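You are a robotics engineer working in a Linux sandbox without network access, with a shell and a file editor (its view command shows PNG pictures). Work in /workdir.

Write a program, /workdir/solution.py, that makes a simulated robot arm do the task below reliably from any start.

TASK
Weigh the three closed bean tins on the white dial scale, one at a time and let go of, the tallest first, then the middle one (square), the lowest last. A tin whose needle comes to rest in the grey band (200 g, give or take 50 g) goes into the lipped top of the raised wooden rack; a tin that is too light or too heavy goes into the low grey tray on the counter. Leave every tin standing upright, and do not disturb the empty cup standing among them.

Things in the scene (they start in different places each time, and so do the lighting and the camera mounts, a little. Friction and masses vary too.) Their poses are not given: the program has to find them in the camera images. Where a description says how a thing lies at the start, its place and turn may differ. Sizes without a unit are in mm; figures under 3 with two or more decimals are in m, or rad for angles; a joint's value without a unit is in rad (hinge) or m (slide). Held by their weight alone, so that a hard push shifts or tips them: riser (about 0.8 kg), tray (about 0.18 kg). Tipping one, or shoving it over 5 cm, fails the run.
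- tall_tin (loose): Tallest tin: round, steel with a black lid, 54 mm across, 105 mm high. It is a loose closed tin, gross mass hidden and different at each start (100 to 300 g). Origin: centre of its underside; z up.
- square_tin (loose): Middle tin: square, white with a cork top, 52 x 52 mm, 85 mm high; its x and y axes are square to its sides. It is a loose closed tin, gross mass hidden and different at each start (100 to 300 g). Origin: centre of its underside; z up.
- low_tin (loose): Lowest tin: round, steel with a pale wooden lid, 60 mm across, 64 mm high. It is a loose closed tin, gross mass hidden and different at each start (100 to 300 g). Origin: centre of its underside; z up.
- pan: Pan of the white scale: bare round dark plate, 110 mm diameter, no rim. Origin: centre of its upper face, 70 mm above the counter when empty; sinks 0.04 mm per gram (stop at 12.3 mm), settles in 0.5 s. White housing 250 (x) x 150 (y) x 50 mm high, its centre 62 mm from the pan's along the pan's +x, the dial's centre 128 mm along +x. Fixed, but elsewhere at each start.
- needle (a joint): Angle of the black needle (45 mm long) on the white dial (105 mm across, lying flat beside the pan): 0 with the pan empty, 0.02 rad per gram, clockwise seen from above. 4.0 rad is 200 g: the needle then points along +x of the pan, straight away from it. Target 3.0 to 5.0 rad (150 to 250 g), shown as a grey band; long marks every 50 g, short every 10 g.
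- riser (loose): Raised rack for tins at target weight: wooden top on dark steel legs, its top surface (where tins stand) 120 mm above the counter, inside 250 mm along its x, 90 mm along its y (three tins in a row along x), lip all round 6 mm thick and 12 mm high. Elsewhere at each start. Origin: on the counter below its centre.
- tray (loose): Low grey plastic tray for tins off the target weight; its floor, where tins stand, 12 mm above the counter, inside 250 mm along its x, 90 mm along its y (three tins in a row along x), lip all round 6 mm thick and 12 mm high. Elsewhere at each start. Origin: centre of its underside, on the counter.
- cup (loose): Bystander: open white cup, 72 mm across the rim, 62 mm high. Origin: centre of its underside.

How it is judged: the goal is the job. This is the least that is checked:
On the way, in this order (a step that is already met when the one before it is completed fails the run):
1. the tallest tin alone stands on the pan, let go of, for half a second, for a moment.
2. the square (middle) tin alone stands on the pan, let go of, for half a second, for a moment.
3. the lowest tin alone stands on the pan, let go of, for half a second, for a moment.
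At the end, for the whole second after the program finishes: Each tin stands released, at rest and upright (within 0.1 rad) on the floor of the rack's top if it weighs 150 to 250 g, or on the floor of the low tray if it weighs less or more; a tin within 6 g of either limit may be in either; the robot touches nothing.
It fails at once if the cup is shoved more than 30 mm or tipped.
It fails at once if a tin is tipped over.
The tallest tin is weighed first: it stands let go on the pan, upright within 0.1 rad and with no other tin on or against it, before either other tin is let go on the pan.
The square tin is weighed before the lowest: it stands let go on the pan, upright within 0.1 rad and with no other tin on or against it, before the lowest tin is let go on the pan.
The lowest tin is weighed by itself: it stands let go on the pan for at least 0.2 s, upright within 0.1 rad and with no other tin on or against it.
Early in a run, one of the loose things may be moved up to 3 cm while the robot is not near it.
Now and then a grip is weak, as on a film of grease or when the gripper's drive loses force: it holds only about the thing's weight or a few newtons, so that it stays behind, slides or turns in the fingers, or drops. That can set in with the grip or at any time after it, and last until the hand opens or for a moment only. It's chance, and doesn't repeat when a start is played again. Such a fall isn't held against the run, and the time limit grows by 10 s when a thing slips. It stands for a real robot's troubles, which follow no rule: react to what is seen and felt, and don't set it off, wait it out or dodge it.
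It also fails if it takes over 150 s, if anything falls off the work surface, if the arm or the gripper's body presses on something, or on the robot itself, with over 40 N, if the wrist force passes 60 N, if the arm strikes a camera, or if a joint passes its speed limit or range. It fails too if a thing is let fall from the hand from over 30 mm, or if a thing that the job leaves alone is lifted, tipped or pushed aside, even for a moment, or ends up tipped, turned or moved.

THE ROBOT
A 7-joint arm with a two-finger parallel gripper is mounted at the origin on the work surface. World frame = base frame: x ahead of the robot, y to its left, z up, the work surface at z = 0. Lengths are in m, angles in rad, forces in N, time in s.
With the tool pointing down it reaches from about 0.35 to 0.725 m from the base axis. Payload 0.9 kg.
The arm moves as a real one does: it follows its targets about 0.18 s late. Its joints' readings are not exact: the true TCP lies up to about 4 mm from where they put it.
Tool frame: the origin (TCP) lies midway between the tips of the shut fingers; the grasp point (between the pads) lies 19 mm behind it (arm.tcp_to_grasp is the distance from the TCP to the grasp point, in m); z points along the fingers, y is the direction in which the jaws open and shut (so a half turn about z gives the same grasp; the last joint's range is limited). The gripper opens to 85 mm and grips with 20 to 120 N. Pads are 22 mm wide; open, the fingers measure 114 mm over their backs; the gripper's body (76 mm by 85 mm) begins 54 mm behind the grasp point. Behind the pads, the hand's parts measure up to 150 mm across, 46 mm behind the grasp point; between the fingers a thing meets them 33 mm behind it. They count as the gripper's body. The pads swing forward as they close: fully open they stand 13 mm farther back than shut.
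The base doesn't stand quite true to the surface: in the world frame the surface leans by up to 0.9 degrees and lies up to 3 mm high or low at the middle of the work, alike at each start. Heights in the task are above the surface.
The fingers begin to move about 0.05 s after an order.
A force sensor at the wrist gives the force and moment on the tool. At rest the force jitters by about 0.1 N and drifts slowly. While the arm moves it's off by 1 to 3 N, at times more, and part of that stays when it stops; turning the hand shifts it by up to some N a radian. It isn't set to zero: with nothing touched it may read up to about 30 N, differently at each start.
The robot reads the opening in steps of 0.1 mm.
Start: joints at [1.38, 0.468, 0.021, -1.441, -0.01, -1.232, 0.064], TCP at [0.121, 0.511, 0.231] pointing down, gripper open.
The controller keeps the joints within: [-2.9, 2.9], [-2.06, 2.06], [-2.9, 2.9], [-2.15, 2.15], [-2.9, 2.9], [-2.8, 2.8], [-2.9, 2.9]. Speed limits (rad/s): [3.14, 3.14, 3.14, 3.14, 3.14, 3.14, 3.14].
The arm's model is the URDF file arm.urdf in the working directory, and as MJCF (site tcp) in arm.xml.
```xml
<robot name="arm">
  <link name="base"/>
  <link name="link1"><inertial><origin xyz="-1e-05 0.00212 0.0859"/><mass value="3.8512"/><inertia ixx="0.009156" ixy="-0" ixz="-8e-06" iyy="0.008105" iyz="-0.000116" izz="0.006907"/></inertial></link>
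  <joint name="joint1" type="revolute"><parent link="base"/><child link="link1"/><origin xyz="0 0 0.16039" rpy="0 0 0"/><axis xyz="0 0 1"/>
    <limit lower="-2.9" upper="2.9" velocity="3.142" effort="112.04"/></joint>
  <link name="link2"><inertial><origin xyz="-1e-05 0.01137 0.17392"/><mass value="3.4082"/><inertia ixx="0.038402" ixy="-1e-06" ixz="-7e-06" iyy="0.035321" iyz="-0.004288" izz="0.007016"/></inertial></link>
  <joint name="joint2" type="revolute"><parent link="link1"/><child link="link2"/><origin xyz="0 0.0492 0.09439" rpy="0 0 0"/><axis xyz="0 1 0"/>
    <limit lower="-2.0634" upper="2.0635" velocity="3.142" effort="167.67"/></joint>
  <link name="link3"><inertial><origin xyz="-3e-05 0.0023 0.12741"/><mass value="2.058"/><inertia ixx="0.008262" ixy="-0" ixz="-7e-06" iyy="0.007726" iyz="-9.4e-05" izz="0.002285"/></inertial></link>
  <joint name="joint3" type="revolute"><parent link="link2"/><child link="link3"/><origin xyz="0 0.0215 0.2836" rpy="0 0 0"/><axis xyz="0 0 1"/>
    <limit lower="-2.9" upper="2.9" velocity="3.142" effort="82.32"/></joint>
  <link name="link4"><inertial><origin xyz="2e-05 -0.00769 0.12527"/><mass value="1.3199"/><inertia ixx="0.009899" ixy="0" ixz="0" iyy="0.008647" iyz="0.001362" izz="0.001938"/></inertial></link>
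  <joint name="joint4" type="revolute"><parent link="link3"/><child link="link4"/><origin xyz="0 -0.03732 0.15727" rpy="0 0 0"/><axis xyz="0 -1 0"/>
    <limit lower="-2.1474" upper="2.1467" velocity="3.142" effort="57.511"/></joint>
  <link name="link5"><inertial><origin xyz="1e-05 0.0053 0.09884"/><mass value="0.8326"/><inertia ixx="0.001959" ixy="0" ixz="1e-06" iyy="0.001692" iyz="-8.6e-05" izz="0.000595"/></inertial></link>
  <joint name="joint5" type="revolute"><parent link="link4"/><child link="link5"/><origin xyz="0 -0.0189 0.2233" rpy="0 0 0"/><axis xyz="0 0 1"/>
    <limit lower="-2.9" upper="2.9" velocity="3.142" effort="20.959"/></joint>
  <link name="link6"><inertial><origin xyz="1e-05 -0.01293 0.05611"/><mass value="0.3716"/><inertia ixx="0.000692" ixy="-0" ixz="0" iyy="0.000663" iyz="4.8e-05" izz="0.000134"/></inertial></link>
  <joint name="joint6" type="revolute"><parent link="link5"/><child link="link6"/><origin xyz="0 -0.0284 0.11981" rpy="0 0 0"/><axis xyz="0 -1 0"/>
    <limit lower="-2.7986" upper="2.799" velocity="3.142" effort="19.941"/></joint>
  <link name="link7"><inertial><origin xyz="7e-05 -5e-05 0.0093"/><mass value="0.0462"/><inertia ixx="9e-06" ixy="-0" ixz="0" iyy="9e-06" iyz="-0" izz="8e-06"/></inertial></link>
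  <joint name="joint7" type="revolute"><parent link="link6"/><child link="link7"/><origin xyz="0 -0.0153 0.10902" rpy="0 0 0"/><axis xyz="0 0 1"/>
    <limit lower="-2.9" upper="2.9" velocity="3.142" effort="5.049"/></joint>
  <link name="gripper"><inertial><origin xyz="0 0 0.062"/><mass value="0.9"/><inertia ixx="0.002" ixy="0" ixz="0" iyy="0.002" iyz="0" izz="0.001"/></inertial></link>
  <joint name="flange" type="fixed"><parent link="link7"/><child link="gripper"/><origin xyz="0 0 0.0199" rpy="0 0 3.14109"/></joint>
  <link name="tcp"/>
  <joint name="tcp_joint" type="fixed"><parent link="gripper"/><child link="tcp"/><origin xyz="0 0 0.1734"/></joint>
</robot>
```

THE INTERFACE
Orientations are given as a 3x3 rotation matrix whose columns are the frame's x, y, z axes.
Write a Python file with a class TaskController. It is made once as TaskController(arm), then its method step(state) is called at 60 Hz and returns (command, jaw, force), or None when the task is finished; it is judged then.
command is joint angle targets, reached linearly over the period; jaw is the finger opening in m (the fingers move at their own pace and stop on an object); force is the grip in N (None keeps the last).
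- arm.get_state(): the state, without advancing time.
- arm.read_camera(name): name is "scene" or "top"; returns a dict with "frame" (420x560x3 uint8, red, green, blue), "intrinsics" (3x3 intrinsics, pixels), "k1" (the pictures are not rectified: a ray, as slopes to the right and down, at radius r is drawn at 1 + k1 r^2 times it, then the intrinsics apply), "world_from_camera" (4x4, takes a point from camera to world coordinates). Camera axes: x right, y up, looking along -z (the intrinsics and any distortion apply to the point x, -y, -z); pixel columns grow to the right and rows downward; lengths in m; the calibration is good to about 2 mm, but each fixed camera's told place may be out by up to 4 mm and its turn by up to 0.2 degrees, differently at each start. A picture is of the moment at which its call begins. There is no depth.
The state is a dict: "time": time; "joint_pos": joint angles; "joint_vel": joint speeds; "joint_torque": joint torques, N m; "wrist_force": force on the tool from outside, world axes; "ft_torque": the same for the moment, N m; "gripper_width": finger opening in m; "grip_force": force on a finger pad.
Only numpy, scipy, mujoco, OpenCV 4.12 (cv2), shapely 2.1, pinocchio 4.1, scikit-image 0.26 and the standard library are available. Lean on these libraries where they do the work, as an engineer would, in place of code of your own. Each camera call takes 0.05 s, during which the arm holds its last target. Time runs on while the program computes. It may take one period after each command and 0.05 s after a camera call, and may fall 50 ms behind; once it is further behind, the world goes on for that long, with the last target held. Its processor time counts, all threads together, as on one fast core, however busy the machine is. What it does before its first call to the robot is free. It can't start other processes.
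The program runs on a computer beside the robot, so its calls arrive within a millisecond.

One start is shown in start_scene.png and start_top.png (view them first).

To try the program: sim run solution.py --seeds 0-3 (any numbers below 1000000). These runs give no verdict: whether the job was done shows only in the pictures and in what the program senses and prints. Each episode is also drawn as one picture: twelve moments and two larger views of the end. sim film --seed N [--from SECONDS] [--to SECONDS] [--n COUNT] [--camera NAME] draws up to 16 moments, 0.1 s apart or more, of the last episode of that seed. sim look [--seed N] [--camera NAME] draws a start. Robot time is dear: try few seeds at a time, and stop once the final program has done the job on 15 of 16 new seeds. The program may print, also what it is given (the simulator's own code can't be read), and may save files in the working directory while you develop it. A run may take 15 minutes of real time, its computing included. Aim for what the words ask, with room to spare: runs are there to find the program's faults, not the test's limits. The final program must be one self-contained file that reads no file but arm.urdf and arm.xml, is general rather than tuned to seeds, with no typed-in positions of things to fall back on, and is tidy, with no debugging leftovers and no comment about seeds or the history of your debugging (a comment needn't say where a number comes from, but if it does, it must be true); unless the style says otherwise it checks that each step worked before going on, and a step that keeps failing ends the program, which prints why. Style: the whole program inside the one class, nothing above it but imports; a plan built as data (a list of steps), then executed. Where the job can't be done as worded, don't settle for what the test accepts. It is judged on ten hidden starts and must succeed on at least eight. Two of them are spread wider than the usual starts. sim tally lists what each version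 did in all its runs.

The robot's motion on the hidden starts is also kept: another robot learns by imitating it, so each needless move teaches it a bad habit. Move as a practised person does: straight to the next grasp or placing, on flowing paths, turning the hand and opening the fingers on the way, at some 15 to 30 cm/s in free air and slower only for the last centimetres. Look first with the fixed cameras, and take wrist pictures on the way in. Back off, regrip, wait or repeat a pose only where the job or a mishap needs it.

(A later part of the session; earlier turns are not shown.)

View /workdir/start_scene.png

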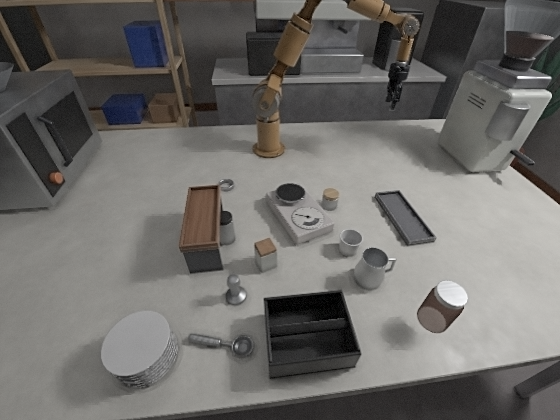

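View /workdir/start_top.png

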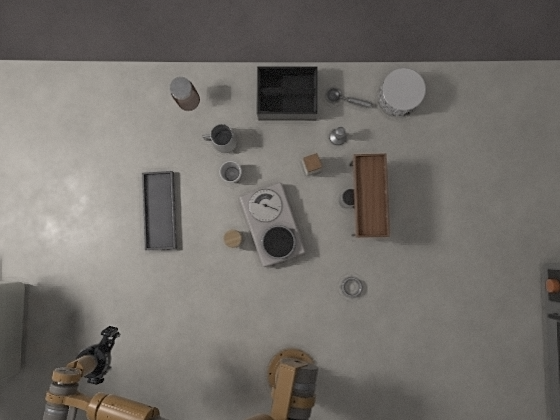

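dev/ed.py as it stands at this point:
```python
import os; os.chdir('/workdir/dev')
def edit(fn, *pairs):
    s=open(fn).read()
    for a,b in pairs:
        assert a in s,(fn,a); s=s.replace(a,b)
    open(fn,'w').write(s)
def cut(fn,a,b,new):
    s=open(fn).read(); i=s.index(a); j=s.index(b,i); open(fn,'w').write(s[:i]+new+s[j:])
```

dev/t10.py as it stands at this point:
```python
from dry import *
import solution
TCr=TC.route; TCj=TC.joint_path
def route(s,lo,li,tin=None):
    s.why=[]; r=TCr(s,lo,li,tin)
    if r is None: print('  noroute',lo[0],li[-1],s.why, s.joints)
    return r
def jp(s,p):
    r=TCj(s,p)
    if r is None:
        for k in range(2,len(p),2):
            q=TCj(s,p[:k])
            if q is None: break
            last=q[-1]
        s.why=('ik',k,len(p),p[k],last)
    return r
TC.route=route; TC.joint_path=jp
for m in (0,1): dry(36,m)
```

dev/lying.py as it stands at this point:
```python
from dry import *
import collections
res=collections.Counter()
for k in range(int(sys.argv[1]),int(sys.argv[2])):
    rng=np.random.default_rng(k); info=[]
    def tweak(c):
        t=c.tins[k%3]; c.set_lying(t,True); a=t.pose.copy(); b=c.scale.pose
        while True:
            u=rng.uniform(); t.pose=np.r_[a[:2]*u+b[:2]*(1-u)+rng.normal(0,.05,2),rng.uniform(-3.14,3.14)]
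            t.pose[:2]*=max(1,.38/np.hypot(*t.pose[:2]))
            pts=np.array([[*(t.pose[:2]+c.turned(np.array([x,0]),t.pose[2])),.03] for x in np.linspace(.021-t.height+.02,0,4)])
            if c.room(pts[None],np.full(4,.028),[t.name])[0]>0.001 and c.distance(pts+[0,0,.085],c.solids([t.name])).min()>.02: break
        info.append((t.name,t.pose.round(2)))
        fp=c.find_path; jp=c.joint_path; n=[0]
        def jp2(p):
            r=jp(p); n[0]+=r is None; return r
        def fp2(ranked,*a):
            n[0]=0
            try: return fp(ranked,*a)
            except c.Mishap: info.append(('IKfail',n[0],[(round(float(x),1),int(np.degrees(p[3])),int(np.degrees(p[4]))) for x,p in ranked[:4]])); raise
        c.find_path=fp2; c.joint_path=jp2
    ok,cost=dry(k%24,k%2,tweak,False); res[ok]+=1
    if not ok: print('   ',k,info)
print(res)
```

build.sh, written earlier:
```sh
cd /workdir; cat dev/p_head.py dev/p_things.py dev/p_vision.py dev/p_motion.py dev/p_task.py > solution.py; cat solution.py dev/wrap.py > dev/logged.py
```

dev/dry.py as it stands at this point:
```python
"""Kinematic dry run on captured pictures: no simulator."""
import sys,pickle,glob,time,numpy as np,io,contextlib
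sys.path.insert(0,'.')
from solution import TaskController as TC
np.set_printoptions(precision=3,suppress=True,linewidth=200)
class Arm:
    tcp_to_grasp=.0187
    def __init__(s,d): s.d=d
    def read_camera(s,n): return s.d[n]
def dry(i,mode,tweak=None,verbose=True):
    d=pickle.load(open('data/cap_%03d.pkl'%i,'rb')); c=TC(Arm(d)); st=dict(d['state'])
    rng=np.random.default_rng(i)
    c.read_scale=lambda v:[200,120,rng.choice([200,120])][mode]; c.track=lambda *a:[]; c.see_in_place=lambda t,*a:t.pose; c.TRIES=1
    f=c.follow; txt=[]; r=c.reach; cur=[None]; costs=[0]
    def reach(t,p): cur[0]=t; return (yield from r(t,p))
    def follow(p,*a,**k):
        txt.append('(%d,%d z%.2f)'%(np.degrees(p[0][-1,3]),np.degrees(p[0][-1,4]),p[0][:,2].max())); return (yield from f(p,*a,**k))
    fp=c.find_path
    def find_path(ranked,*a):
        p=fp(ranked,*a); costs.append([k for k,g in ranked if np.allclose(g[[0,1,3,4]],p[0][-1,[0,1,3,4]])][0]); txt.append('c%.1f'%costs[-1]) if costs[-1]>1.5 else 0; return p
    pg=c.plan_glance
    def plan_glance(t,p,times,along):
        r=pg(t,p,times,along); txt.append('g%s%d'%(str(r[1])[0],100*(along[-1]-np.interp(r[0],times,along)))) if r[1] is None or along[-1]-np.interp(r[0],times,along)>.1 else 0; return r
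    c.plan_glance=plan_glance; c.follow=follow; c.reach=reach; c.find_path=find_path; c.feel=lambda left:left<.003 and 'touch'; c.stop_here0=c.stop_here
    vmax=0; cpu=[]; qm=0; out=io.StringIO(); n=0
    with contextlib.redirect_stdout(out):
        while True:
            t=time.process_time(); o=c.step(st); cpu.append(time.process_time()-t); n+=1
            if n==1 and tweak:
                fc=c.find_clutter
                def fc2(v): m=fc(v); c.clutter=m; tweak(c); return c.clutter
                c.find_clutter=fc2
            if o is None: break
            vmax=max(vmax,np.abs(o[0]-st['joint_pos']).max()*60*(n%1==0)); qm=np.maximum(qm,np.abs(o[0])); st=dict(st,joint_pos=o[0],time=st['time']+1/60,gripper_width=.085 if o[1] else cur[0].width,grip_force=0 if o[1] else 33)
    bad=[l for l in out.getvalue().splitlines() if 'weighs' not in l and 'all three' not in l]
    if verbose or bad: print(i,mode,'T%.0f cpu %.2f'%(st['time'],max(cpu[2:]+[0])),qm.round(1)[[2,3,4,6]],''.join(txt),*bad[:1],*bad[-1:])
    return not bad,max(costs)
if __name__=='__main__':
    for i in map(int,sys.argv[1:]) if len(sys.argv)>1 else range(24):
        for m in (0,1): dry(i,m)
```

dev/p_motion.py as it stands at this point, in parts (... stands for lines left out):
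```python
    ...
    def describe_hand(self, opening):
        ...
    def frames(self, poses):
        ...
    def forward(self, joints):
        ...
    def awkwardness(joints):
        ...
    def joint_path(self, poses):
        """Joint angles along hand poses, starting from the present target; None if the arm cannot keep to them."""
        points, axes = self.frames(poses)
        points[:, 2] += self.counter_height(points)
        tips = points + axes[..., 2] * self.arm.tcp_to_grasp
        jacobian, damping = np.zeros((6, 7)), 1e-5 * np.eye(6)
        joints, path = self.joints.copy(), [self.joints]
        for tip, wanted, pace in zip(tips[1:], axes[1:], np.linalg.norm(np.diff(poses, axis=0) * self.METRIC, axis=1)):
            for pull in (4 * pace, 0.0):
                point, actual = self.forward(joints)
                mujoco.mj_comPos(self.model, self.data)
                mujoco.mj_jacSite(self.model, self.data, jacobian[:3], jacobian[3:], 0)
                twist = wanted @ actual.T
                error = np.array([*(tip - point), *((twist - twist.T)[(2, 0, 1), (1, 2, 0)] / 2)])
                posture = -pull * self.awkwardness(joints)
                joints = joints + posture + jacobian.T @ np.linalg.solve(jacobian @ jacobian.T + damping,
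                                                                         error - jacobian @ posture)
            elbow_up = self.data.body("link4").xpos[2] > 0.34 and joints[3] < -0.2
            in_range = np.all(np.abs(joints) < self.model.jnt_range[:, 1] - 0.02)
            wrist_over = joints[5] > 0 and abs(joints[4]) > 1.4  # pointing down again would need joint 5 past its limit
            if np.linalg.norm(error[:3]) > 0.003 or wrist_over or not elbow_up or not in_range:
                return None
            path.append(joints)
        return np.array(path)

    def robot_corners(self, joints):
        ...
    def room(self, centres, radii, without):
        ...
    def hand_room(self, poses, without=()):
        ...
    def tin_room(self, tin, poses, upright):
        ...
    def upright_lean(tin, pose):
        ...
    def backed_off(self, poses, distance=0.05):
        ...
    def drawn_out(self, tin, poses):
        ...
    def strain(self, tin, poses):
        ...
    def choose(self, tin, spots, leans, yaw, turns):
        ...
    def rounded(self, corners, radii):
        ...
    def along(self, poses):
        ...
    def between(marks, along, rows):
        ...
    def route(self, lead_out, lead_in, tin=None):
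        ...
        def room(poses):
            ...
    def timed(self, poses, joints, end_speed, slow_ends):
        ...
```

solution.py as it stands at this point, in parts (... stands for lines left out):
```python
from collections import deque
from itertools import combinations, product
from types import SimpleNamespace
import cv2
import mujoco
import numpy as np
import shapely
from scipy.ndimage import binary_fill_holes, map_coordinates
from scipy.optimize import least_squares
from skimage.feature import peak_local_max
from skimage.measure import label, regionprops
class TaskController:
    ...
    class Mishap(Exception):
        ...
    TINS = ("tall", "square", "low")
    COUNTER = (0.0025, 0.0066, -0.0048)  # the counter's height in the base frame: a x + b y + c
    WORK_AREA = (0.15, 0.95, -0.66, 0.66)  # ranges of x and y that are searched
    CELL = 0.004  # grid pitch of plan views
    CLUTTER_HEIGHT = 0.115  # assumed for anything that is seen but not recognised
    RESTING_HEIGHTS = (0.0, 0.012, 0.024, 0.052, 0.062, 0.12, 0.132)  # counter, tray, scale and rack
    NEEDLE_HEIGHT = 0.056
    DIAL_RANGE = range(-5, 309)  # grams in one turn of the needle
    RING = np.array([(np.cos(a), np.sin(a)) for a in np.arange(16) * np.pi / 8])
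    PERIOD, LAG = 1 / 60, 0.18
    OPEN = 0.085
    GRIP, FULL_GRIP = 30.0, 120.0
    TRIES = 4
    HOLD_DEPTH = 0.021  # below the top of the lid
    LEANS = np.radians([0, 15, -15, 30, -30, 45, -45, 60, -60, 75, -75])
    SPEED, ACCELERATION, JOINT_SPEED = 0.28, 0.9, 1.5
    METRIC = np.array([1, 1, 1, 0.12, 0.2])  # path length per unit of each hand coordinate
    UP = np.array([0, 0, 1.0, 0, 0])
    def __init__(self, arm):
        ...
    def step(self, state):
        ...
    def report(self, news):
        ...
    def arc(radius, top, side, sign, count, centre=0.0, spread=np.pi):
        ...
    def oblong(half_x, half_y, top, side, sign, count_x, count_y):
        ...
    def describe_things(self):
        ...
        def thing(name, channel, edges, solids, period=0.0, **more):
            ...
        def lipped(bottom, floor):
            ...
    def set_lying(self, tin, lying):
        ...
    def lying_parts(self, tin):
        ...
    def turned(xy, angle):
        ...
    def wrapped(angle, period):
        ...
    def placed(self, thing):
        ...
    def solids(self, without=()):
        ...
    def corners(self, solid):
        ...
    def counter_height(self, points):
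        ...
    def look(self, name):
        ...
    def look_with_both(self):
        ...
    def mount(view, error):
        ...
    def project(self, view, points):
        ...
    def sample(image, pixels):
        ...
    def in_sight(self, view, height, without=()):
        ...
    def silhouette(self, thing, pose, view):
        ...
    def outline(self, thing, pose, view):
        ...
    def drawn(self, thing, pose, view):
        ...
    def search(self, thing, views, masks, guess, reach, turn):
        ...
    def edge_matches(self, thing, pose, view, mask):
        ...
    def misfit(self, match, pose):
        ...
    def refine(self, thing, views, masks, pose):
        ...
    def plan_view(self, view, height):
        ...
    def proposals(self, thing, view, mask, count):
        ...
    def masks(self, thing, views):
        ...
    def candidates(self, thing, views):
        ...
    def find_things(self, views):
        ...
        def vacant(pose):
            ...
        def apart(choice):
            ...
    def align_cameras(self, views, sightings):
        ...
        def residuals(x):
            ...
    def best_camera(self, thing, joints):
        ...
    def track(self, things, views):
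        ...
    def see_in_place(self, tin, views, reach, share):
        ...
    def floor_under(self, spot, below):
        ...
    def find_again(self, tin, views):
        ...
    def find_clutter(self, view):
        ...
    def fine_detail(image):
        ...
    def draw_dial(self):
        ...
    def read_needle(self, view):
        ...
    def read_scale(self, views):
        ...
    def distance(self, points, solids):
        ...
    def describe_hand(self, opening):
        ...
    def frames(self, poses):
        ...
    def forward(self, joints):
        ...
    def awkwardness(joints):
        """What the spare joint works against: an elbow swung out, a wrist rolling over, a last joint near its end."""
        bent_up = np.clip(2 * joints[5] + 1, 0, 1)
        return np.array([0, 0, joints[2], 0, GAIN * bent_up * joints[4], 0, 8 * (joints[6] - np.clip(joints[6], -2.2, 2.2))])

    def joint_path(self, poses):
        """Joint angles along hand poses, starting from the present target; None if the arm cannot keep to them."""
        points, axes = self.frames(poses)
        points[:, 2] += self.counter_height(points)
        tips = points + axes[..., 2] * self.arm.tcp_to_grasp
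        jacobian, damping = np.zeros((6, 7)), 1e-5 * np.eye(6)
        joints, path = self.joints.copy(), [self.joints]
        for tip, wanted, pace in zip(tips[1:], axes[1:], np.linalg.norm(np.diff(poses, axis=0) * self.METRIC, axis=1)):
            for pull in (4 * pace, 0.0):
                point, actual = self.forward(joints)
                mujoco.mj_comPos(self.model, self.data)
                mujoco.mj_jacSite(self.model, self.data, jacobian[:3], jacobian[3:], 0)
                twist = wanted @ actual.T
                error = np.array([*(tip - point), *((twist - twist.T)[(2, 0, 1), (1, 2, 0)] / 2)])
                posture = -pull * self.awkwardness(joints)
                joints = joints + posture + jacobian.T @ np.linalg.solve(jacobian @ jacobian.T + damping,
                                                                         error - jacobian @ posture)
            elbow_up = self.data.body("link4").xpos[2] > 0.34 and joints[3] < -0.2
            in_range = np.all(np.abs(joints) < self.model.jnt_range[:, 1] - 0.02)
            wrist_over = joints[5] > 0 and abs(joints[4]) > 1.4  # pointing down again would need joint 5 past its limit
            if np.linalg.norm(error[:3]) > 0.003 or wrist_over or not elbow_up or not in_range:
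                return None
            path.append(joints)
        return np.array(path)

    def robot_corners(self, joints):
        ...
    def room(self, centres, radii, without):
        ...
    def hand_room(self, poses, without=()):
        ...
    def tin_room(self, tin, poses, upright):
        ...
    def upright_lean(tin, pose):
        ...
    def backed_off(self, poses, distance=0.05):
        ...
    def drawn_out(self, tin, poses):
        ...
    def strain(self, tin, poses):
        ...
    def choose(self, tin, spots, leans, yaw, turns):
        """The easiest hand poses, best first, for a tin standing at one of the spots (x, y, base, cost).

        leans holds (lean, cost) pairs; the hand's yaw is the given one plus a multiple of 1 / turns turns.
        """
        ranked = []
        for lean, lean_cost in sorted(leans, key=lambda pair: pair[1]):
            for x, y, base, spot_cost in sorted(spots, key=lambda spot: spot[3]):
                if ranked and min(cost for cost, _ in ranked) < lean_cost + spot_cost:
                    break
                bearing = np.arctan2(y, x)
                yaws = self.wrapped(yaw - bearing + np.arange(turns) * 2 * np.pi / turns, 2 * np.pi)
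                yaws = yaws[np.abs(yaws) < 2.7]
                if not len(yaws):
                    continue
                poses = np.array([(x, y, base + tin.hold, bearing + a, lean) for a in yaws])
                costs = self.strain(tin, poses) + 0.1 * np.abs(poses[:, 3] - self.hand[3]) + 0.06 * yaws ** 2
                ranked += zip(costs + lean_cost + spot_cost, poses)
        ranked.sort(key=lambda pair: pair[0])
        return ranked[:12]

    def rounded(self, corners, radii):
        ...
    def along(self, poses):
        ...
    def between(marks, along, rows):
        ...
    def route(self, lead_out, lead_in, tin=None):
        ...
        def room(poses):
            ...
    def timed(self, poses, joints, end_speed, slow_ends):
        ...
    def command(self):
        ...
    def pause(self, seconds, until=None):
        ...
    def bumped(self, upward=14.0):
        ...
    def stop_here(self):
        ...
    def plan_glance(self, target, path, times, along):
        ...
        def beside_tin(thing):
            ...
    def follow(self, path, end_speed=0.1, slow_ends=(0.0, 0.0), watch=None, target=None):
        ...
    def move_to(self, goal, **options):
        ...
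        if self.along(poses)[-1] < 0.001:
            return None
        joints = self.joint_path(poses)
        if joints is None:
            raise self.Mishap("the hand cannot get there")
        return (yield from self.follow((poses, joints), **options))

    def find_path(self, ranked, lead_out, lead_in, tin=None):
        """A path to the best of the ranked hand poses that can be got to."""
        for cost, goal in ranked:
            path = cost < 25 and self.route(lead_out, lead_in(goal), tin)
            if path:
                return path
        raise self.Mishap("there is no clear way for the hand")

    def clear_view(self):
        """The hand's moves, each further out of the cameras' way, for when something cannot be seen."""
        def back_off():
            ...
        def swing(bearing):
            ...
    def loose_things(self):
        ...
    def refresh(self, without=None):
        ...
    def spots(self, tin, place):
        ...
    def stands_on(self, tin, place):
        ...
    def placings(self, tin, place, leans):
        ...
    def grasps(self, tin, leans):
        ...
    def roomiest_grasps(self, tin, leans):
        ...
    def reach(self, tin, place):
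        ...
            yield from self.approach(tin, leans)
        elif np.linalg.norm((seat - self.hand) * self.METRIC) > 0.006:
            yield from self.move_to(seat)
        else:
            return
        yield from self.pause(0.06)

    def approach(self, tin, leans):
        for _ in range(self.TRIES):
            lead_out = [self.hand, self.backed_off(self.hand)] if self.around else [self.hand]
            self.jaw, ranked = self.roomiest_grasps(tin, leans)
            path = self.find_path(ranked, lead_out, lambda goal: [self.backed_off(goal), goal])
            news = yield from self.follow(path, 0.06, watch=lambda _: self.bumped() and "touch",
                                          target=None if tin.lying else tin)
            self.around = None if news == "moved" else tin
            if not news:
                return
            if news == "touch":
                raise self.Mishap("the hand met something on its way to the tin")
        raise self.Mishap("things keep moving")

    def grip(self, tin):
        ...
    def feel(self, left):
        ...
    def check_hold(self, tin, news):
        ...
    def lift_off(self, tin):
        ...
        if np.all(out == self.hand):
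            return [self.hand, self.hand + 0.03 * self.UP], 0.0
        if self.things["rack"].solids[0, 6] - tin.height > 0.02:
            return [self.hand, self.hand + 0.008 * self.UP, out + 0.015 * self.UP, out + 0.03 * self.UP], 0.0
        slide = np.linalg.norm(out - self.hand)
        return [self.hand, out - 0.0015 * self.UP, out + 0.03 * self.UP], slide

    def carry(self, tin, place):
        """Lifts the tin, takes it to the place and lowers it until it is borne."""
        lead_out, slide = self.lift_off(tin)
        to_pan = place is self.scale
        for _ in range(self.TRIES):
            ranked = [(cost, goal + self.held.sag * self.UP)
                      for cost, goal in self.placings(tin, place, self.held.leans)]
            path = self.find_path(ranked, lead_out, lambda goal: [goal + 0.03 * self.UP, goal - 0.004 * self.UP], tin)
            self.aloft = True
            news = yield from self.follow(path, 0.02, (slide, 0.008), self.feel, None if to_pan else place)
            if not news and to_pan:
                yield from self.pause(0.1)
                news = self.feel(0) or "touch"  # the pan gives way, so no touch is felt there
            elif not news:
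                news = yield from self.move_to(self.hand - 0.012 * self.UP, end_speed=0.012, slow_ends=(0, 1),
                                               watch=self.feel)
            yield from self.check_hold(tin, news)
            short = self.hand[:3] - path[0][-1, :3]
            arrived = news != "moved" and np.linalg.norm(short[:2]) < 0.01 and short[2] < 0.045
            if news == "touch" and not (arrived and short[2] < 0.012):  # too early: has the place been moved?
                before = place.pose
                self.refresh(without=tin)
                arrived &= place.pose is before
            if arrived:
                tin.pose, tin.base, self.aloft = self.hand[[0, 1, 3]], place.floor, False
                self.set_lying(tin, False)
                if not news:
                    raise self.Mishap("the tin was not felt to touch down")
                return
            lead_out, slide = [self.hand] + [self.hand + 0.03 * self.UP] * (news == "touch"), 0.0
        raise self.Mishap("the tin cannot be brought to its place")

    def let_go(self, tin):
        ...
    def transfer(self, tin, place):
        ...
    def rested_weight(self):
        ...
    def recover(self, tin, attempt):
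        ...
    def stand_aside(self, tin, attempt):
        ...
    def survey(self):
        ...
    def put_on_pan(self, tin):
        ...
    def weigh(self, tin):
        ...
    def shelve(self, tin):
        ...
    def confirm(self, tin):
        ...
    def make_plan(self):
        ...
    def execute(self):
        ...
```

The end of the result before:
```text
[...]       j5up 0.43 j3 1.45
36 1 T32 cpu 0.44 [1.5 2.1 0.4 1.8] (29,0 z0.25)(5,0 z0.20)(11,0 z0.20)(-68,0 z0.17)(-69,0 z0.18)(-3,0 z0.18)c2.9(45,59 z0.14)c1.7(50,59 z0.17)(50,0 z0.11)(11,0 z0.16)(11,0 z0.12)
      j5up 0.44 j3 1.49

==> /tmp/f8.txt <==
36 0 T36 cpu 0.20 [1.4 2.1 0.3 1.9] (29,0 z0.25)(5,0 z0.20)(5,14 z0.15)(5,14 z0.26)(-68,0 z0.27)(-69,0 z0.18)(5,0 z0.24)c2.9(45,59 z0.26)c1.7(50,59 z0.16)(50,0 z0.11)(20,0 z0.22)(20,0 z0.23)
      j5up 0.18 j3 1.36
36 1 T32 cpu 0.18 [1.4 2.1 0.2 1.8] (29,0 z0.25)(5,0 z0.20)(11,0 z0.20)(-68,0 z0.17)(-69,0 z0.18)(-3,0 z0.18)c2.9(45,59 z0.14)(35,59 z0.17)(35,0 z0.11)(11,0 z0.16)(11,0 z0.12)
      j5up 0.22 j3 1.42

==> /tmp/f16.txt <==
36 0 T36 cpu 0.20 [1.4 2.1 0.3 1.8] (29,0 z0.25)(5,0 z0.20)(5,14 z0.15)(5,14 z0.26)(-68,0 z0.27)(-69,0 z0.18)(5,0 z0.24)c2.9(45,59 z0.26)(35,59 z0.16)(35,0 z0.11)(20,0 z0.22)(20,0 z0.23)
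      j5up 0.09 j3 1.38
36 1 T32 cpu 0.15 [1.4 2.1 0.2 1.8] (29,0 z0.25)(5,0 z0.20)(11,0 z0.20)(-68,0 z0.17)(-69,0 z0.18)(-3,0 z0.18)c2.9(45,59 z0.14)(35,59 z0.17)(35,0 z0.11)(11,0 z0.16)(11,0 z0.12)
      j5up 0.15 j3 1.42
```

```bash
cd /workdir/dev; python - <<'E'
from ed import *
edit('p_motion.py',
('''        return np.array([0, 0, joints[2], 0, GAIN * bent_up * joints[4], 0, 8 * (joints[6] - np.clip(joints[6], -2.2, 2.2))])
''','''        overturn = joints[6] - np.clip(joints[6], -2.2, 2.2)
        return np.array([0, 0, joints[2], 0, 5 * bent_up * joints[4], 0, 8 * overturn])
'''),("return ranked[:12]","return ranked[:24]"))
E
cd ..; sh dev/build.sh; awk 'length>120' solution.py; export OMP_NUM_THREADS=1
python dev/dry.py $(seq 0 36) > /tmp/d.txt 2>&1 &
python dev/wide.py 0 170 > /tmp/w1.txt 2>&1 &
python dev/wide.py 170 340 > /tmp/w2.txt 2>&1 &
python dev/wide.py 340 510 > /tmp/w3.txt 2>&1 &
wait; grep -c . /tmp/d.txt; grep fail /tmp/d.txt; cat /tmp/w?.txt; awk '{print $3}' /tmp/d.txt | sort | uniq -c | tr '\n' ' '
```

```text
74
31 1 T10 cpu 0.12 [0.2 1.6 0.1 0.9] (75,0 z0.25)(67,0 z0.20)(16,0 z0.26) 10.3 s: put_on_pan (square tin) failed: there is no clear way for the hand. 10.3 s: giving up, as put_on_pan (square tin) has failed 1 times.
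34 1 T20 cpu 0.48 [0.7 2.1 0.4 1.6] (0,0 z0.25)(-8,0 z0.26)(-1,0 z0.21)(9,0 z0.17)(6,0 z0.18)(-1,0 z0.18)(90,29 z0.15) 20.2 s: put_on_pan (low tin) failed: there is no clear way for the hand. 20.2 s: giving up, as put_on_pan (low tin) has failed 1 times.
Counter({True: 36}) [2.379 2.193 2.117 1.586 0.936 0.916 0.574 0.528]
Counter({True: 170}) [4.578 4.438 3.862 3.471 3.021 2.493 2.41  2.379]
29 2 T3 cpu 0.30 [0.1 1.4 0.7 0.8] c4.6(76,-59 z0.25) 3.2 s: put_on_pan (tall tin) failed: there is no clear way for the hand. 3.2 s: giving up, as put_on_pan (tall tin) has failed 1 times.
    173 [{'rack': [0.57, 0.02, 2.97], 'scale': [0.4, 0.47, 0.1], 'tray': [0.59, -0.38, 0.23], 'low': [0.6, -0.11, -1.01], 'square': [0.54, 0.15, -0.81], 'tall': [0.6, 0.07, -2.6], 'cup': [0.71, 0.15, -1.03]}]
31 1 T10 cpu 0.11 [0.1 1.8 0.1 0.9] (66,0 z0.25)(62,0 z0.20)(24,0 z0.26) 10.4 s: put_on_pan (square tin) failed: there is no clear way for the hand. 10.4 s: giving up, as put_on_pan (square tin) has failed 1 times.
    319 [{'rack': [0.65, 0.04, -0.06], 'scale': [0.36, 0.44, 0.05], 'tray': [0.54, -0.34, 0.17], 'low': [0.48, -0.13, -0.03], 'square': [0.66, -0.01, -2.48], 'tall': [0.46, 0.17, 2.46], 'cup': [0.7, -0.15, -2.7]}]
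Counter({True: 168, False: 2}) [4.643 3.624 2.951 2.862 2.43  2.125 1.961 1.913]
Counter({True: 170}) [6.699 6.093 5.33  3.353 3.073 2.885 2.858 2.851]
      1 T10       1 T20       1 T26       7 T27       8 T28       9 T29       8 T30       5 T31       5 T32       6 T33       8 T34       7 T35       5 T36       1 T37       2 T38
```

```bash
cd /workdir; cat > dev/t10.py <<'E'
from dry import *
TCr=TC.route; TCj=TC.joint_path; TCfp=TC.find_path
P=lambda *a:print(*a,file=sys.stderr)
def route(s,lo,li,tin=None):
    s.why='blocked'; r=TCr(s,lo,li,tin)
    if r is None: P('  noroute',li[-1],s.why)
    return r
def jp(s,p):
    r=TCj(s,p)
    if r is None:
        last=None
        for k in range(2,len(p)):
            q=TCj(s,p[:k])
            if q is None: break
            last=q[-1]
        s.why=('ik',k,len(p),p[k].round(2),last.round(2) if last is not None else None)
    return r
def fp(s,ranked,lo,*a):
    P('from',lo[0],s.joints.round(2),[round(float(c),1) for c,_ in ranked[:8]]); return TCfp(s,ranked,lo,*a)
TC.route=route; TC.joint_path=jp; TC.find_path=fp
dry(int(sys.argv[1]),int(sys.argv[2]))
E
export OMP_NUM_THREADS=1; python dev/t10.py 34 1 2>&1 | tail -32 | cut -c1-220; python dev/t10.py 31 1 2>&1 | tail -12 | cut -c1-220
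```

```text
from [0.121 0.511 0.251 1.338 0.   ] [ 1.38  0.47  0.02 -1.44 -0.01 -1.23  0.06] [0.1, 0.2, 0.3, 0.6, 1.0, 1.2, 2.6, 12.3]
from [ 0.622  0.288  0.084 -0.     0.   ] [ 0.51  1.01 -0.09 -0.95  0.09 -1.18  0.43] [0.0, 0.0, 0.0, 0.1, 0.1, 0.1, 0.1, 0.1]
from [ 0.394 -0.237  0.149 -0.152  0.   ] [-0.37  0.5  -0.16 -1.77  0.1  -0.88 -0.41] [0.0, 0.0, 0.0, 0.1, 0.1, 0.1, 0.1, 0.2]
from [ 0.618  0.071  0.094 -0.032  0.   ] [ 0.14  0.83  0.05 -1.29 -0.04 -1.03  0.22] [0.0, 0.2, 0.4]
from [ 0.497 -0.068  0.064  0.159  0.   ] [-0.08  0.67 -0.   -1.75  0.   -0.72 -0.24] [0.0, 0.0, 0.1, 0.1, 0.1, 0.1, 0.1, 0.2]
from [ 0.394 -0.237  0.129  0.11   0.   ] [-0.44  0.5  -0.05 -1.82  0.03 -0.82 -0.62] [0.0, 31.6, 31.7]
from [ 0.542  0.074  0.075 -0.032  0.   ] [ 0.18  0.72  0.02 -1.59 -0.02 -0.83  0.24] [1.2, 1.2, 1.3, 1.3, 1.4, 1.4, 1.4, 1.6]
from [0.399 0.237 0.043 1.571 0.524] [-0.18  0.62  0.64 -2.12  0.41 -0.35 -1.61] [0.2, 0.2, 0.2, 0.2, 0.2, 0.3, 0.4, 0.4]
  noroute [ 0.394 -0.237  0.105  0.633  0.524] ('ik', 12, 93, array([0.4 , 0.22, 0.05, 1.57, 0.52]), array([-0.22,  0.59,  0.65, -2.12,  0.41, -0.38, -1.62]))
  noroute [ 0.394 -0.237  0.105  0.895  0.524] ('ik', 13, 93, array([0.4 , 0.21, 0.06, 1.57, 0.52]), array([-0.23,  0.59,  0.66, -2.13,  0.41, -0.39, -1.63]))
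  noroute [ 0.394 -0.237  0.105  1.157  0.524] ('ik', 12, 92, array([0.4 , 0.22, 0.06, 1.57, 0.52]), array([-0.22,  0.59,  0.65, -2.12,  0.41, -0.38, -1.62]))
  noroute [ 0.394 -0.237  0.105  0.371  0.524] ('ik', 13, 94, array([0.4 , 0.21, 0.06, 1.57, 0.52]), array([-0.23,  0.59,  0.66, -2.13,  0.41, -0.39, -1.63]))
  noroute [ 0.394 -0.237  0.105  1.419  0.524] ('ik', 12, 92, array([0.4 , 0.22, 0.06, 1.57, 0.52]), array([-0.22,  0.59,  0.65, -2.12,  0.41, -0.38, -1.62]))
  noroute [ 0.394 -0.237  0.105  1.68   0.524] ('ik', 12, 92, array([0.4 , 0.22, 0.06, 1.57, 0.52]), array([-0.22,  0.59,  0.65, -2.12,  0.41, -0.38, -1.62]))
  noroute [ 0.394 -0.237  0.105 -1.461  0.524] ('ik', 13, 107, array([0.4 , 0.22, 0.06, 1.57, 0.52]), array([-0.22,  0.59,  0.65, -2.13,  0.41, -0.38, -1.63]))
  noroute [ 0.394 -0.237  0.105  1.942  0.524] ('ik', 12, 92, array([0.4 , 0.22, 0.06, 1.57, 0.52]), array([-0.22,  0.59,  0.65, -2.12,  0.41, -0.38, -1.62]))
  noroute [ 0.394 -0.237  0.105 -1.723  0.524] ('ik', 13, 110, array([0.4 , 0.22, 0.05, 1.57, 0.52]), array([-0.22,  0.59,  0.65, -2.12,  0.41, -0.38, -1.62]))
  noroute [ 0.394 -0.237  0.105 -1.985  0.524] ('ik', 13, 112, array([0.4 , 0.22, 0.05, 1.57, 0.52]), array([-0.22,  0.59,  0.65, -2.12,  0.41, -0.38, -1.62]))
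  noroute [ 0.394 -0.237  0.105 -2.247  0.524] ('ik', 14, 115, array([0.4 , 0.21, 0.06, 1.57, 0.52]), array([-0.23,  0.59,  0.66, -2.13,  0.41, -0.39, -1.63]))
  noroute [ 0.394 -0.237  0.105 -2.508  0.524] ('ik', 14, 118, array([0.4 , 0.21, 0.06, 1.57, 0.52]), array([-0.23,  0.59,  0.65, -2.13,  0.41, -0.39, -1.63]))
  noroute [ 0.394 -0.237  0.105 -2.77   0.524] ('ik', 14, 120, array([0.4 , 0.21, 0.06, 1.57, 0.52]), array([-0.23,  0.59,  0.65, -2.13,  0.41, -0.39, -1.63]))
  noroute [ 0.394 -0.237  0.105 -3.032  0.524] ('ik', 14, 123, array([0.4 , 0.22, 0.06, 1.57, 0.52]), array([-0.23,  0.59,  0.65, -2.13,  0.41, -0.39, -1.63]))
  noroute [ 0.394 -0.237  0.105 -1.199  0.524] ('ik', 13, 105, array([0.4 , 0.22, 0.06, 1.57, 0.52]), array([-0.22,  0.59,  0.65, -2.13,  0.41, -0.38, -1.63]))
  noroute [ 0.394 -0.237  0.105  0.11   0.524] ('ik', 13, 96, array([0.4 , 0.21, 0.06, 1.57, 0.52]), array([-0.23,  0.59,  0.65, -2.13,  0.41, -0.39, -1.63]))
34 1 T20 cpu 0.58 [0.7 2.1 0.4 1.6] (0,0 z0.25)(-8,0 z0.26)(-1,0 z0.21)(9,0 z0.17)(6,0 z0.18)(-1,0 z0.18)(90,29 z0.15) 20.2 s: put_on_pan (low tin) failed: there is no clear way for the hand. 20.2 s: giving up, as put_on
from [0.121 0.511 0.251 1.338 0.   ] [ 1.38  0.47  0.02 -1.44 -0.01 -1.23  0.06] [0.1, 0.1, 0.1, 0.1, 0.1, 0.1, 0.1, 0.2]
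from [0.529 0.202 0.084 1.309 0.   ] [ 0.43  0.75 -0.03 -1.5   0.03 -0.9  -0.91] [0.0, 0.0, 0.0, 0.1, 0.1, 0.1, 0.1, 0.1]
from [0.382 0.416 0.149 1.17  0.   ] [ 0.89  0.66 -0.02 -1.44  0.02 -1.04 -0.3 ] [0.1, 0.1, 0.1, 0.1, 0.1, 0.2, 0.2, 0.2]
from [ 0.599 -0.329  0.094  0.292  0.   ] [-0.44  0.99 -0.05 -0.97  0.05 -1.19 -0.78] [8.1, 8.8, 25.4, 26.0, 30.6, 31.3, 34.6, 34.7]
  noroute [ 0.708 -0.067  0.064  0.496  1.309] ('ik', 49, 73, array([ 0.66, -0.12,  0.11,  0.47,  1.14]), array([-1.19,  0.93,  1.01, -1.84,  1.15, -0.19, -2.22]))
  noroute [ 0.708 -0.067  0.064 -2.646 -1.309] ('ik', 34, 90, array([ 0.62, -0.26,  0.16, -0.53, -0.37]), array([-0.38,  1.25,  0.01, -0.22,  0.  , -1.98,  0.04]))
31 1 T10 cpu 0.20 [0.2 1.6 0.1 0.9] (75,0 z0.25)(67,0 z0.20)(16,0 z0.26) 10.3 s: put_on_pan (square tin) failed: there is no clear way for the hand. 10.3 s: giving up, as put_on_pan (square tin) has failed 1 times.
```

```bash
cd /workdir/dev; python - <<'E'
from ed import *
edit('p_task.py',
('''    def find_path(self, ranked, lead_out, lead_in, tin=None):
        """A path to the best of the ranked hand poses that can be got to."""
        for cost, goal in ranked:
            path = cost < 25 and self.route(lead_out, lead_in(goal), tin)
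            if path:
''','''    def find_path(self, ranked, lead_out, lead_in, tin=None, suits=bool):
        """A path to the best of the ranked hand poses that can be got to."""
        for cost, goal in ranked:
            path = cost < 25 and self.route(lead_out, lead_in(goal), tin)
            if path and suits(path):
'''),
('''            path = self.find_path(ranked, lead_out, lambda goal: [self.backed_off(goal), goal])
''','''            path = self.find_path(ranked, lead_out, lambda goal: [self.backed_off(goal), goal],
                                  suits=lambda way: self.leads_on(tin, way))
'''),
('''    def approach(self, tin, leans):
''','''    def leads_on(self, tin, path):
        """Whether a tin taken at the end of this path can be carried on. A leaning hand may run out of reach."""
        hand, joints = path[0][-1], path[1][-1]
        if not hand[4] or self.stands_on(tin, self.scale):
            return True
        now, (self.hand, self.joints) = (self.hand, self.joints), (hand, joints)
        try:
            self.carry_path(tin, self.scale, self.lift_off(tin)[0], [(self.upright_lean(tin, hand), 0)], 0.0)
            return True
        except self.Mishap:
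            return False
        finally:
            self.hand, self.joints = now

    def approach(self, tin, leans):
'''),
('''            ranked = [(cost, goal + self.held.sag * self.UP)
                      for cost, goal in self.placings(tin, place, self.held.leans)]
            path = self.find_path(ranked, lead_out, lambda goal: [goal + 0.03 * self.UP, goal - 0.004 * self.UP], tin)
''','''            path = self.carry_path(tin, place, lead_out, self.held.leans, self.held.sag)
'''),
('''    def carry(self, tin, place):
''','''    def carry_path(self, tin, place, lead_out, leans, sag):
        ranked = [(cost, goal + sag * self.UP) for cost, goal in self.placings(tin, place, leans)]
        return self.find_path(ranked, lead_out, lambda goal: [goal + 0.03 * self.UP, goal - 0.004 * self.UP], tin)

    def carry(self, tin, place):
'''))
edit('p_motion.py',
('''        overturn = joints[6] - np.clip(joints[6], -2.2, 2.2)
        return np.array([0, 0, joints[2], 0, 5 * bent_up * joints[4], 0, 8 * overturn])
''','''        folded, overturned = min(joints[3] + 2.0, 0), joints[6] - np.clip(joints[6], -2.2, 2.2)
        return np.array([0, 0, joints[2], 40 * folded, 5 * bent_up * joints[4], 0, 8 * overturned])
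'''),
('''"""What the spare joint works against: an elbow swung out, a wrist rolling over, a last joint near its end."""''',
 '''"""What the spare joint works against: an elbow swung out, a wrist rolling over, joints near their ends."""'''))
edit('dry.py',('''    def find_path(ranked,*a):
        p=fp(ranked,*a);''','''    def find_path(ranked,*a,**kw):
        p=fp(ranked,*a,**kw);'''))
edit('t10.py',("def fp(s,ranked,lo,*a):","def fp(s,ranked,lo,*a,**k):"),("TCfp(s,ranked,lo,*a)","TCfp(s,ranked,lo,*a,**k)"))
E
cd ..; sh dev/build.sh; awk 'length>120' solution.py; export OMP_NUM_THREADS=1
python dev/dry.py $(seq 0 36) > /tmp/d.txt 2>&1 &
python dev/wide.py 0 170 > /tmp/w1.txt 2>&1 &
python dev/wide.py 170 340 > /tmp/w2.txt 2>&1 &
python dev/wide.py 340 510 > /tmp/w3.txt 2>&1 &
wait; grep -c . /tmp/d.txt; grep fail /tmp/d.txt; cat /tmp/w?.txt; grep -E '^(1|3[0-6]) ' /tmp/d.txt
```

```text
74
31 1 T10 cpu 0.07 [0.2 1.6 0.1 0.9] (75,0 z0.25)(67,0 z0.20)(16,0 z0.26) 10.3 s: put_on_pan (square tin) failed: there is no clear way for the hand. 10.3 s: giving up, as put_on_pan (square tin) has failed 1 times.
Counter({True: 36}) [2.379 2.193 2.117 1.586 0.936 0.916 0.574 0.528]
Counter({True: 170}) [4.578 4.438 3.862 3.471 3.021 2.493 2.41  2.379]
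31 1 T10 cpu 0.07 [0.1 1.8 0.1 0.9] (66,0 z0.25)(62,0 z0.20)(24,0 z0.26) 10.4 s: put_on_pan (square tin) failed: there is no clear way for the hand. 10.4 s: giving up, as put_on_pan (square tin) has failed 1 times.
    319 [{'rack': [0.65, 0.04, -0.06], 'scale': [0.36, 0.44, 0.05], 'tray': [0.54, -0.34, 0.17], 'low': [0.48, -0.13, -0.03], 'square': [0.66, -0.01, -2.48], 'tall': [0.46, 0.17, 2.46], 'cup': [0.7, -0.15, -2.7]}]
Counter({True: 169, False: 1}) [4.76  3.624 2.951 2.862 2.43  2.125 1.961 1.913]
Counter({True: 170}) [6.699 6.093 5.33  3.353 3.073 2.885 2.858 2.851]
1 0 T30 cpu 0.15 [0.4 2.  1.1 1.6] c2.7(74,-59 z0.25)(145,-59 z0.20)(145,0 z0.15)(54,0 z0.26)(78,-29 z0.28)(100,-29 z0.18)(100,0 z0.13)(-5,0 z0.24)(0,14 z0.26)(10,14 z0.30)(10,0 z0.11)(9,0 z0.26)(9,0 z0.23)
1 1 T34 cpu 0.09 [0.5 1.8 1.1 1.7] c2.7(74,-59 z0.25)(145,-59 z0.20)(145,0 z0.15)(145,14 z0.15)(32,14 z0.26)(78,-29 z0.18)(100,-29 z0.18)(100,0 z0.13)(2,0 z0.24)(0,14 z0.15)(10,14 z0.20)(2,14 z0.21)(2,14 z0.12)
30 0 T29 cpu 0.05 [0.3 1.8 0.9 1.8] c1.6(90,-59 z0.25)(140,-59 z0.20)(140,0 z0.15)(57,0 z0.26)(97,0 z0.27)(95,0 z0.22)(-2,0 z0.24)(0,0 z0.26)(5,0 z0.16)(12,0 z0.22)(12,0 z0.23)
30 1 T34 cpu 0.08 [0.4 1.9 0.9 1.5] c1.6(90,-59 z0.25)(140,-59 z0.20)(140,0 z0.15)(11,0 z0.26)(-82,0 z0.17)(5,0 z0.22)(-3,0 z0.24)(0,0 z0.18)(5,0 z0.16)(-3,0 z0.21)(-3,0 z0.12)
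31 0 T32 cpu 0.26 [0.9 2.  2.  2.9] (75,0 z0.25)(67,0 z0.20)(67,14 z0.15)(47,14 z0.25)c8.1(28,75 z0.26)(97,75 z0.22)(97,0 z0.13)(2,0 z0.24)(-75,45 z0.26)(7,45 z0.16)(7,0 z0.11)(2,0 z0.22)(2,0 z0.23)
31 1 T10 cpu 0.07 [0.2 1.6 0.1 0.9] (75,0 z0.25)(67,0 z0.20)(16,0 z0.26) 10.3 s: put_on_pan (square tin) failed: there is no clear way for the hand. 10.3 s: giving up, as put_on_pan (square tin) has failed 1 times.
32 0 T34 cpu 0.07 [1.  1.8 0.3 1.5] (59,0 z0.25)(61,0 z0.20)(25,0 z0.26)(-76,45 z0.28)(1,45 z0.18)(1,0 z0.13)(-4,0 z0.24)(0,0 z0.25)(1,0 z0.16)(-4,0 z0.22)(-4,0 z0.23)
32 1 T30 cpu 0.09 [1.  1.9 0.8 1.9] (59,0 z0.25)(61,0 z0.20)(43,0 z0.20)(-76,45 z0.17)(1,45 z0.22)(1,0 z0.13)(-1,0 z0.18)(15,0 z0.16)(16,0 z0.16)(13,0 z0.16)(13,0 z0.12)
33 0 T28 cpu 0.07 [0.2 1.7 0.4 1.4] (89,0 z0.25)(21,0 z0.26)(16,0 z0.26)(-22,0 z0.27)(-23,0 z0.22)(1,0 z0.24)(-75,-29 z0.28)(-68,-29 z0.16)(-68,0 z0.11)(-13,0 z0.22)(-13,0 z0.23)
33 1 T35 cpu 0.07 [0.2 1.8 0.4 1.4] (89,0 z0.25)(21,0 z0.26)(29,0 z0.26)(67,0 z0.17)(21,0 z0.22)(0,0 z0.24)(-75,-29 z0.18)(-68,-29 z0.16)(-68,0 z0.11)(0,0 z0.21)(0,0 z0.12)
34 0 T31 cpu 0.08 [0.4 2.  0.8 2.1] (0,0 z0.25)(-8,0 z0.26)(1,0 z0.26)(9,0 z0.27)(6,0 z0.18)(1,0 z0.24)(90,29 z0.26)(36,29 z0.16)(36,0 z0.11)(16,0 z0.27)(16,0 z0.23)
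34 1 T28 cpu 0.10 [0.6 2.1 0.8 2.1] (0,0 z0.25)(-8,0 z0.26)(-1,0 z0.21)(9,0 z0.17)(6,0 z0.18)(-1,0 z0.18)(90,29 z0.15)(36,29 z0.17)(36,0 z0.11)(13,0 z0.16)(13,0 z0.12)
35 0 T29 cpu 0.15 [0.2 1.7 0.5 1. ] (74,0 z0.25)(67,0 z0.20)(39,0 z0.26)(55,-14 z0.28)(52,-14 z0.18)(52,0 z0.13)(-5,0 z0.23)(-74,-29 z0.26)(-7,-29 z0.28)(-7,0 z0.11)(-5,0 z0.22)(-5,0 z0.23)
35 1 T33 cpu 0.11 [0.2 1.8 0.5 0.9] (74,0 z0.25)(67,0 z0.20)(17,0 z0.26)(55,-14 z0.18)(52,-14 z0.18)(52,0 z0.13)(2,0 z0.24)(-74,-29 z0.15)(-7,-29 z0.22)(-7,0 z0.11)(-12,0 z0.21)(-12,0 z0.12)
36 0 T36 cpu 0.29 [1.4 2.1 0.3 1.9] (29,0 z0.25)(5,0 z0.20)(5,14 z0.15)(5,14 z0.26)(-68,0 z0.27)(-69,0 z0.18)(5,0 z0.24)c1.7c2.9(45,59 z0.26)c1.7(50,59 z0.16)(50,0 z0.11)(20,0 z0.22)(20,0 z0.23)
36 1 T32 cpu 0.34 [1.2 2.1 1.  1.8] (29,0 z0.25)(5,0 z0.20)(11,0 z0.20)(-68,0 z0.17)(-69,0 z0.18)(-3,0 z0.18)c2.9(45,59 z0.14)(-114,59 z0.17)(-114,0 z0.11)(-18,0 z0.16)(-18,0 z0.12)
```

```bash
cd /workdir; export OMP_NUM_THREADS=1; sed 's/            if np.linalg.norm(error\[:3\]) > 0.003 or wrist_over or not elbow_up or not in_range:/            if np.linalg.norm(error[:3]) > 0.003 or wrist_over or not elbow_up or not in_range:\n                import sys; print("FAIL", len(path), len(poses), error.round(3), wrist_over, elbow_up, in_range, np.round(path[-3:],2), joints.round(2), file=sys.stderr)/' solution.py > /tmp/solution.py; cd /workdir; python - <<'E' 2>&1 | tail -20
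import sys; sys.path.insert(0,'/tmp'); import solution; sys.path.insert(0,'dev')
from dry import *
dry(31,1)
E
python dev/lying.py 0 30 2>&1 | tail -8
```

```text
FAIL 48 73 [-0.     0.001 -0.003  0.001  0.005  0.003] False True True [[-1.08  0.82  0.83 -1.8   1.12 -0.29 -2.09]
 [-1.13  0.87  0.92 -1.82  1.14 -0.25 -2.16]
 [-1.19  0.93  1.01 -1.84  1.15 -0.19 -2.22]] [-1.24  1.    1.1  -1.86  1.12 -0.13 -2.25]
FAIL 33 90 [ 0.002  0.     0.    -0.    -0.001  0.002] False False True [[-0.37  1.17 -0.03 -0.4   0.01 -1.83 -0.09]
 [-0.38  1.2  -0.01 -0.32  0.01 -1.9  -0.02]
 [-0.38  1.25  0.01 -0.22  0.   -1.98  0.04]] [-0.38  1.34  0.07 -0.02 -0.03 -2.12  0.11]
31 1 T10 cpu 0.07 [0.2 1.6 0.1 0.9] (75,0 z0.25)(67,0 z0.20)(16,0 z0.26) 10.3 s: put_on_pan (square tin) failed: there is no clear way for the hand. 10.3 s: giving up, as put_on_pan (square tin) has failed 1 times.
    def reach(t,p): cur[0]=t; return (yield from r(t,p))
                                      ^^^^^^^^^^^^^^^^^
  File "/workdir/solution.py", line 942, in reach
    yield from self.approach(tin, leans)
  File "/workdir/solution.py", line 967, in approach
    path = self.find_path(ranked, lead_out, lambda goal: [self.backed_off(goal), goal],
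                          suits=lambda way: self.leads_on(tin, way))
TypeError: tweak.<locals>.fp2() got an unexpected keyword argument 'suits'
```

```bash
cd /workdir/dev; python - <<'E'
from ed import *
edit('p_motion.py',
("for pull in (4 * pace, 0.0):","for pull in (4 * pace, 0.0, 0.0):"),
('''                                                                         error - jacobian @ posture)
''','''                                                                         error - jacobian @ posture)
                if not pull and np.linalg.norm(error[:3]) < 0.002:
                    break
'''))
E
grep -n "fp2" lying.py; sed -i 's/def fp2(\(.*\)\*a):/def fp2(\1*a,**kw):/; /def fp2/,+2 s/\*a)/*a,**kw)/' lying.py; grep -n -A2 "def fp2" lying.py
cd ..; sh dev/build.sh; export OMP_NUM_THREADS=1
python dev/dry.py $(seq 0 36) > /tmp/d.txt 2>&1 &
python dev/wide.py 170 340 > /tmp/w1.txt 2>&1 &
python dev/wide.py 510 700 > /tmp/w2.txt 2>&1 &
python dev/lying.py 0 60 > /tmp/w3.txt 2>&1 &
wait; grep -c . /tmp/d.txt; grep fail /tmp/d.txt; cat /tmp/w[12].txt; tail -3 /tmp/w3.txt;  grep -E '^(31) ' /tmp/d.txt
```

```text
17:        def fp2(ranked,*a):
21:        c.find_path=fp2; c.joint_path=jp2
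17:        def fp2(ranked,*a,**kw):
18-            n[0]=0
19-            try: return fp(ranked,*a,**kw)
74
31 1 T10 cpu 0.09 [0.2 1.6 0.1 0.9] (75,0 z0.25)(67,0 z0.20)(16,0 z0.26) 10.3 s: put_on_pan (square tin) failed: there is no clear way for the hand. 10.3 s: giving up, as put_on_pan (square tin) has failed 1 times.
31 1 T10 cpu 0.08 [0.1 1.8 0.1 0.9] (66,0 z0.25)(62,0 z0.20)(24,0 z0.26) 10.4 s: put_on_pan (square tin) failed: there is no clear way for the hand. 10.4 s: giving up, as put_on_pan (square tin) has failed 1 times.
    319 [{'rack': [0.65, 0.04, -0.06], 'scale': [0.36, 0.44, 0.05], 'tray': [0.54, -0.34, 0.17], 'low': [0.48, -0.13, -0.03], 'square': [0.66, -0.01, -2.48], 'tall': [0.46, 0.17, 2.46], 'cup': [0.7, -0.15, -2.7]}]
Counter({True: 169, False: 1}) [4.76  3.624 2.951 2.862 2.43  2.125 1.961 1.913]
Counter({True: 190}) [19.905  6.36   5.665  5.293  3.899  2.871  2.822  2.564]
2 0 T18 cpu 0.15 [0.2 1.9 0.1 0.9] (30,0 z0.25)(30,0 z0.20)(25,0 z0.26)(-1,0 z0.27)(0,0 z0.18)(-4,0 z0.33) 17.8 s: put_on_pan (low tin) failed: there is no clear way for the hand. 17.8 s: giving up, as put_on_pan (low tin) has failed 1 times.
    50 [('low', array([0.4 , 0.17, 2.97])), ('IKfail', 0, [(36.1, -9, 0), (36.7, 170, 0), (42.0, -9, 14), (42.6, 170, -14)])]
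Counter({True: 52, False: 8})
31 0 T32 cpu 0.17 [0.9 2.  2.  2.9] (75,0 z0.25)(67,0 z0.20)(67,14 z0.15)(47,14 z0.25)c8.1(28,75 z0.26)(97,75 z0.22)(97,0 z0.13)(2,0 z0.24)(-75,45 z0.26)(7,45 z0.16)(7,0 z0.11)(2,0 z0.22)(2,0 z0.23)
31 1 T10 cpu 0.09 [0.2 1.6 0.1 0.9] (75,0 z0.25)(67,0 z0.20)(16,0 z0.26) 10.3 s: put_on_pan (square tin) failed: there is no clear way for the hand. 10.3 s: giving up, as put_on_pan (square tin) has failed 1 times.
```

```bash
cd /workdir; export OMP_NUM_THREADS=1; sed 's/            if np.linalg.norm(error\[:3\]) > 0.003 or wrist_over or not elbow_up or not in_range:/            if np.linalg.norm(error[:3]) > 0.003 or wrist_over or not elbow_up or not in_range:\n                import sys; print("FAIL", len(path), len(poses), poses[-1], error.round(3), wrist_over, elbow_up, in_range, joints.round(2), file=sys.stderr)/' solution.py > /tmp/solution.py; cd /workdir; python - <<'E' 2>&1 | tail -20
import sys; sys.path.insert(0,'/tmp'); import solution; sys.path.insert(0,'dev')
from dry import *
dry(31,1)
E
```

```text
FAIL 54 73 [ 0.708 -0.067  0.064  0.496  1.309] [-0.     0.    -0.001 -0.     0.001  0.001] False False True [-1.34  1.33  1.38 -1.95  0.64  0.08 -2.04]
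FAIL 33 90 [ 0.708 -0.067  0.064 -2.646 -1.309] [ 0.001 -0.     0.    -0.     0.     0.001] False False True [-0.38  1.36  0.11  0.03 -0.07 -2.15  0.11]
31 1 T10 cpu 0.10 [0.2 1.6 0.1 0.9] (75,0 z0.25)(67,0 z0.20)(16,0 z0.26) 10.3 s: put_on_pan (square tin) failed: there is no clear way for the hand. 10.3 s: giving up, as put_on_pan (square tin) has failed 1 times.
```

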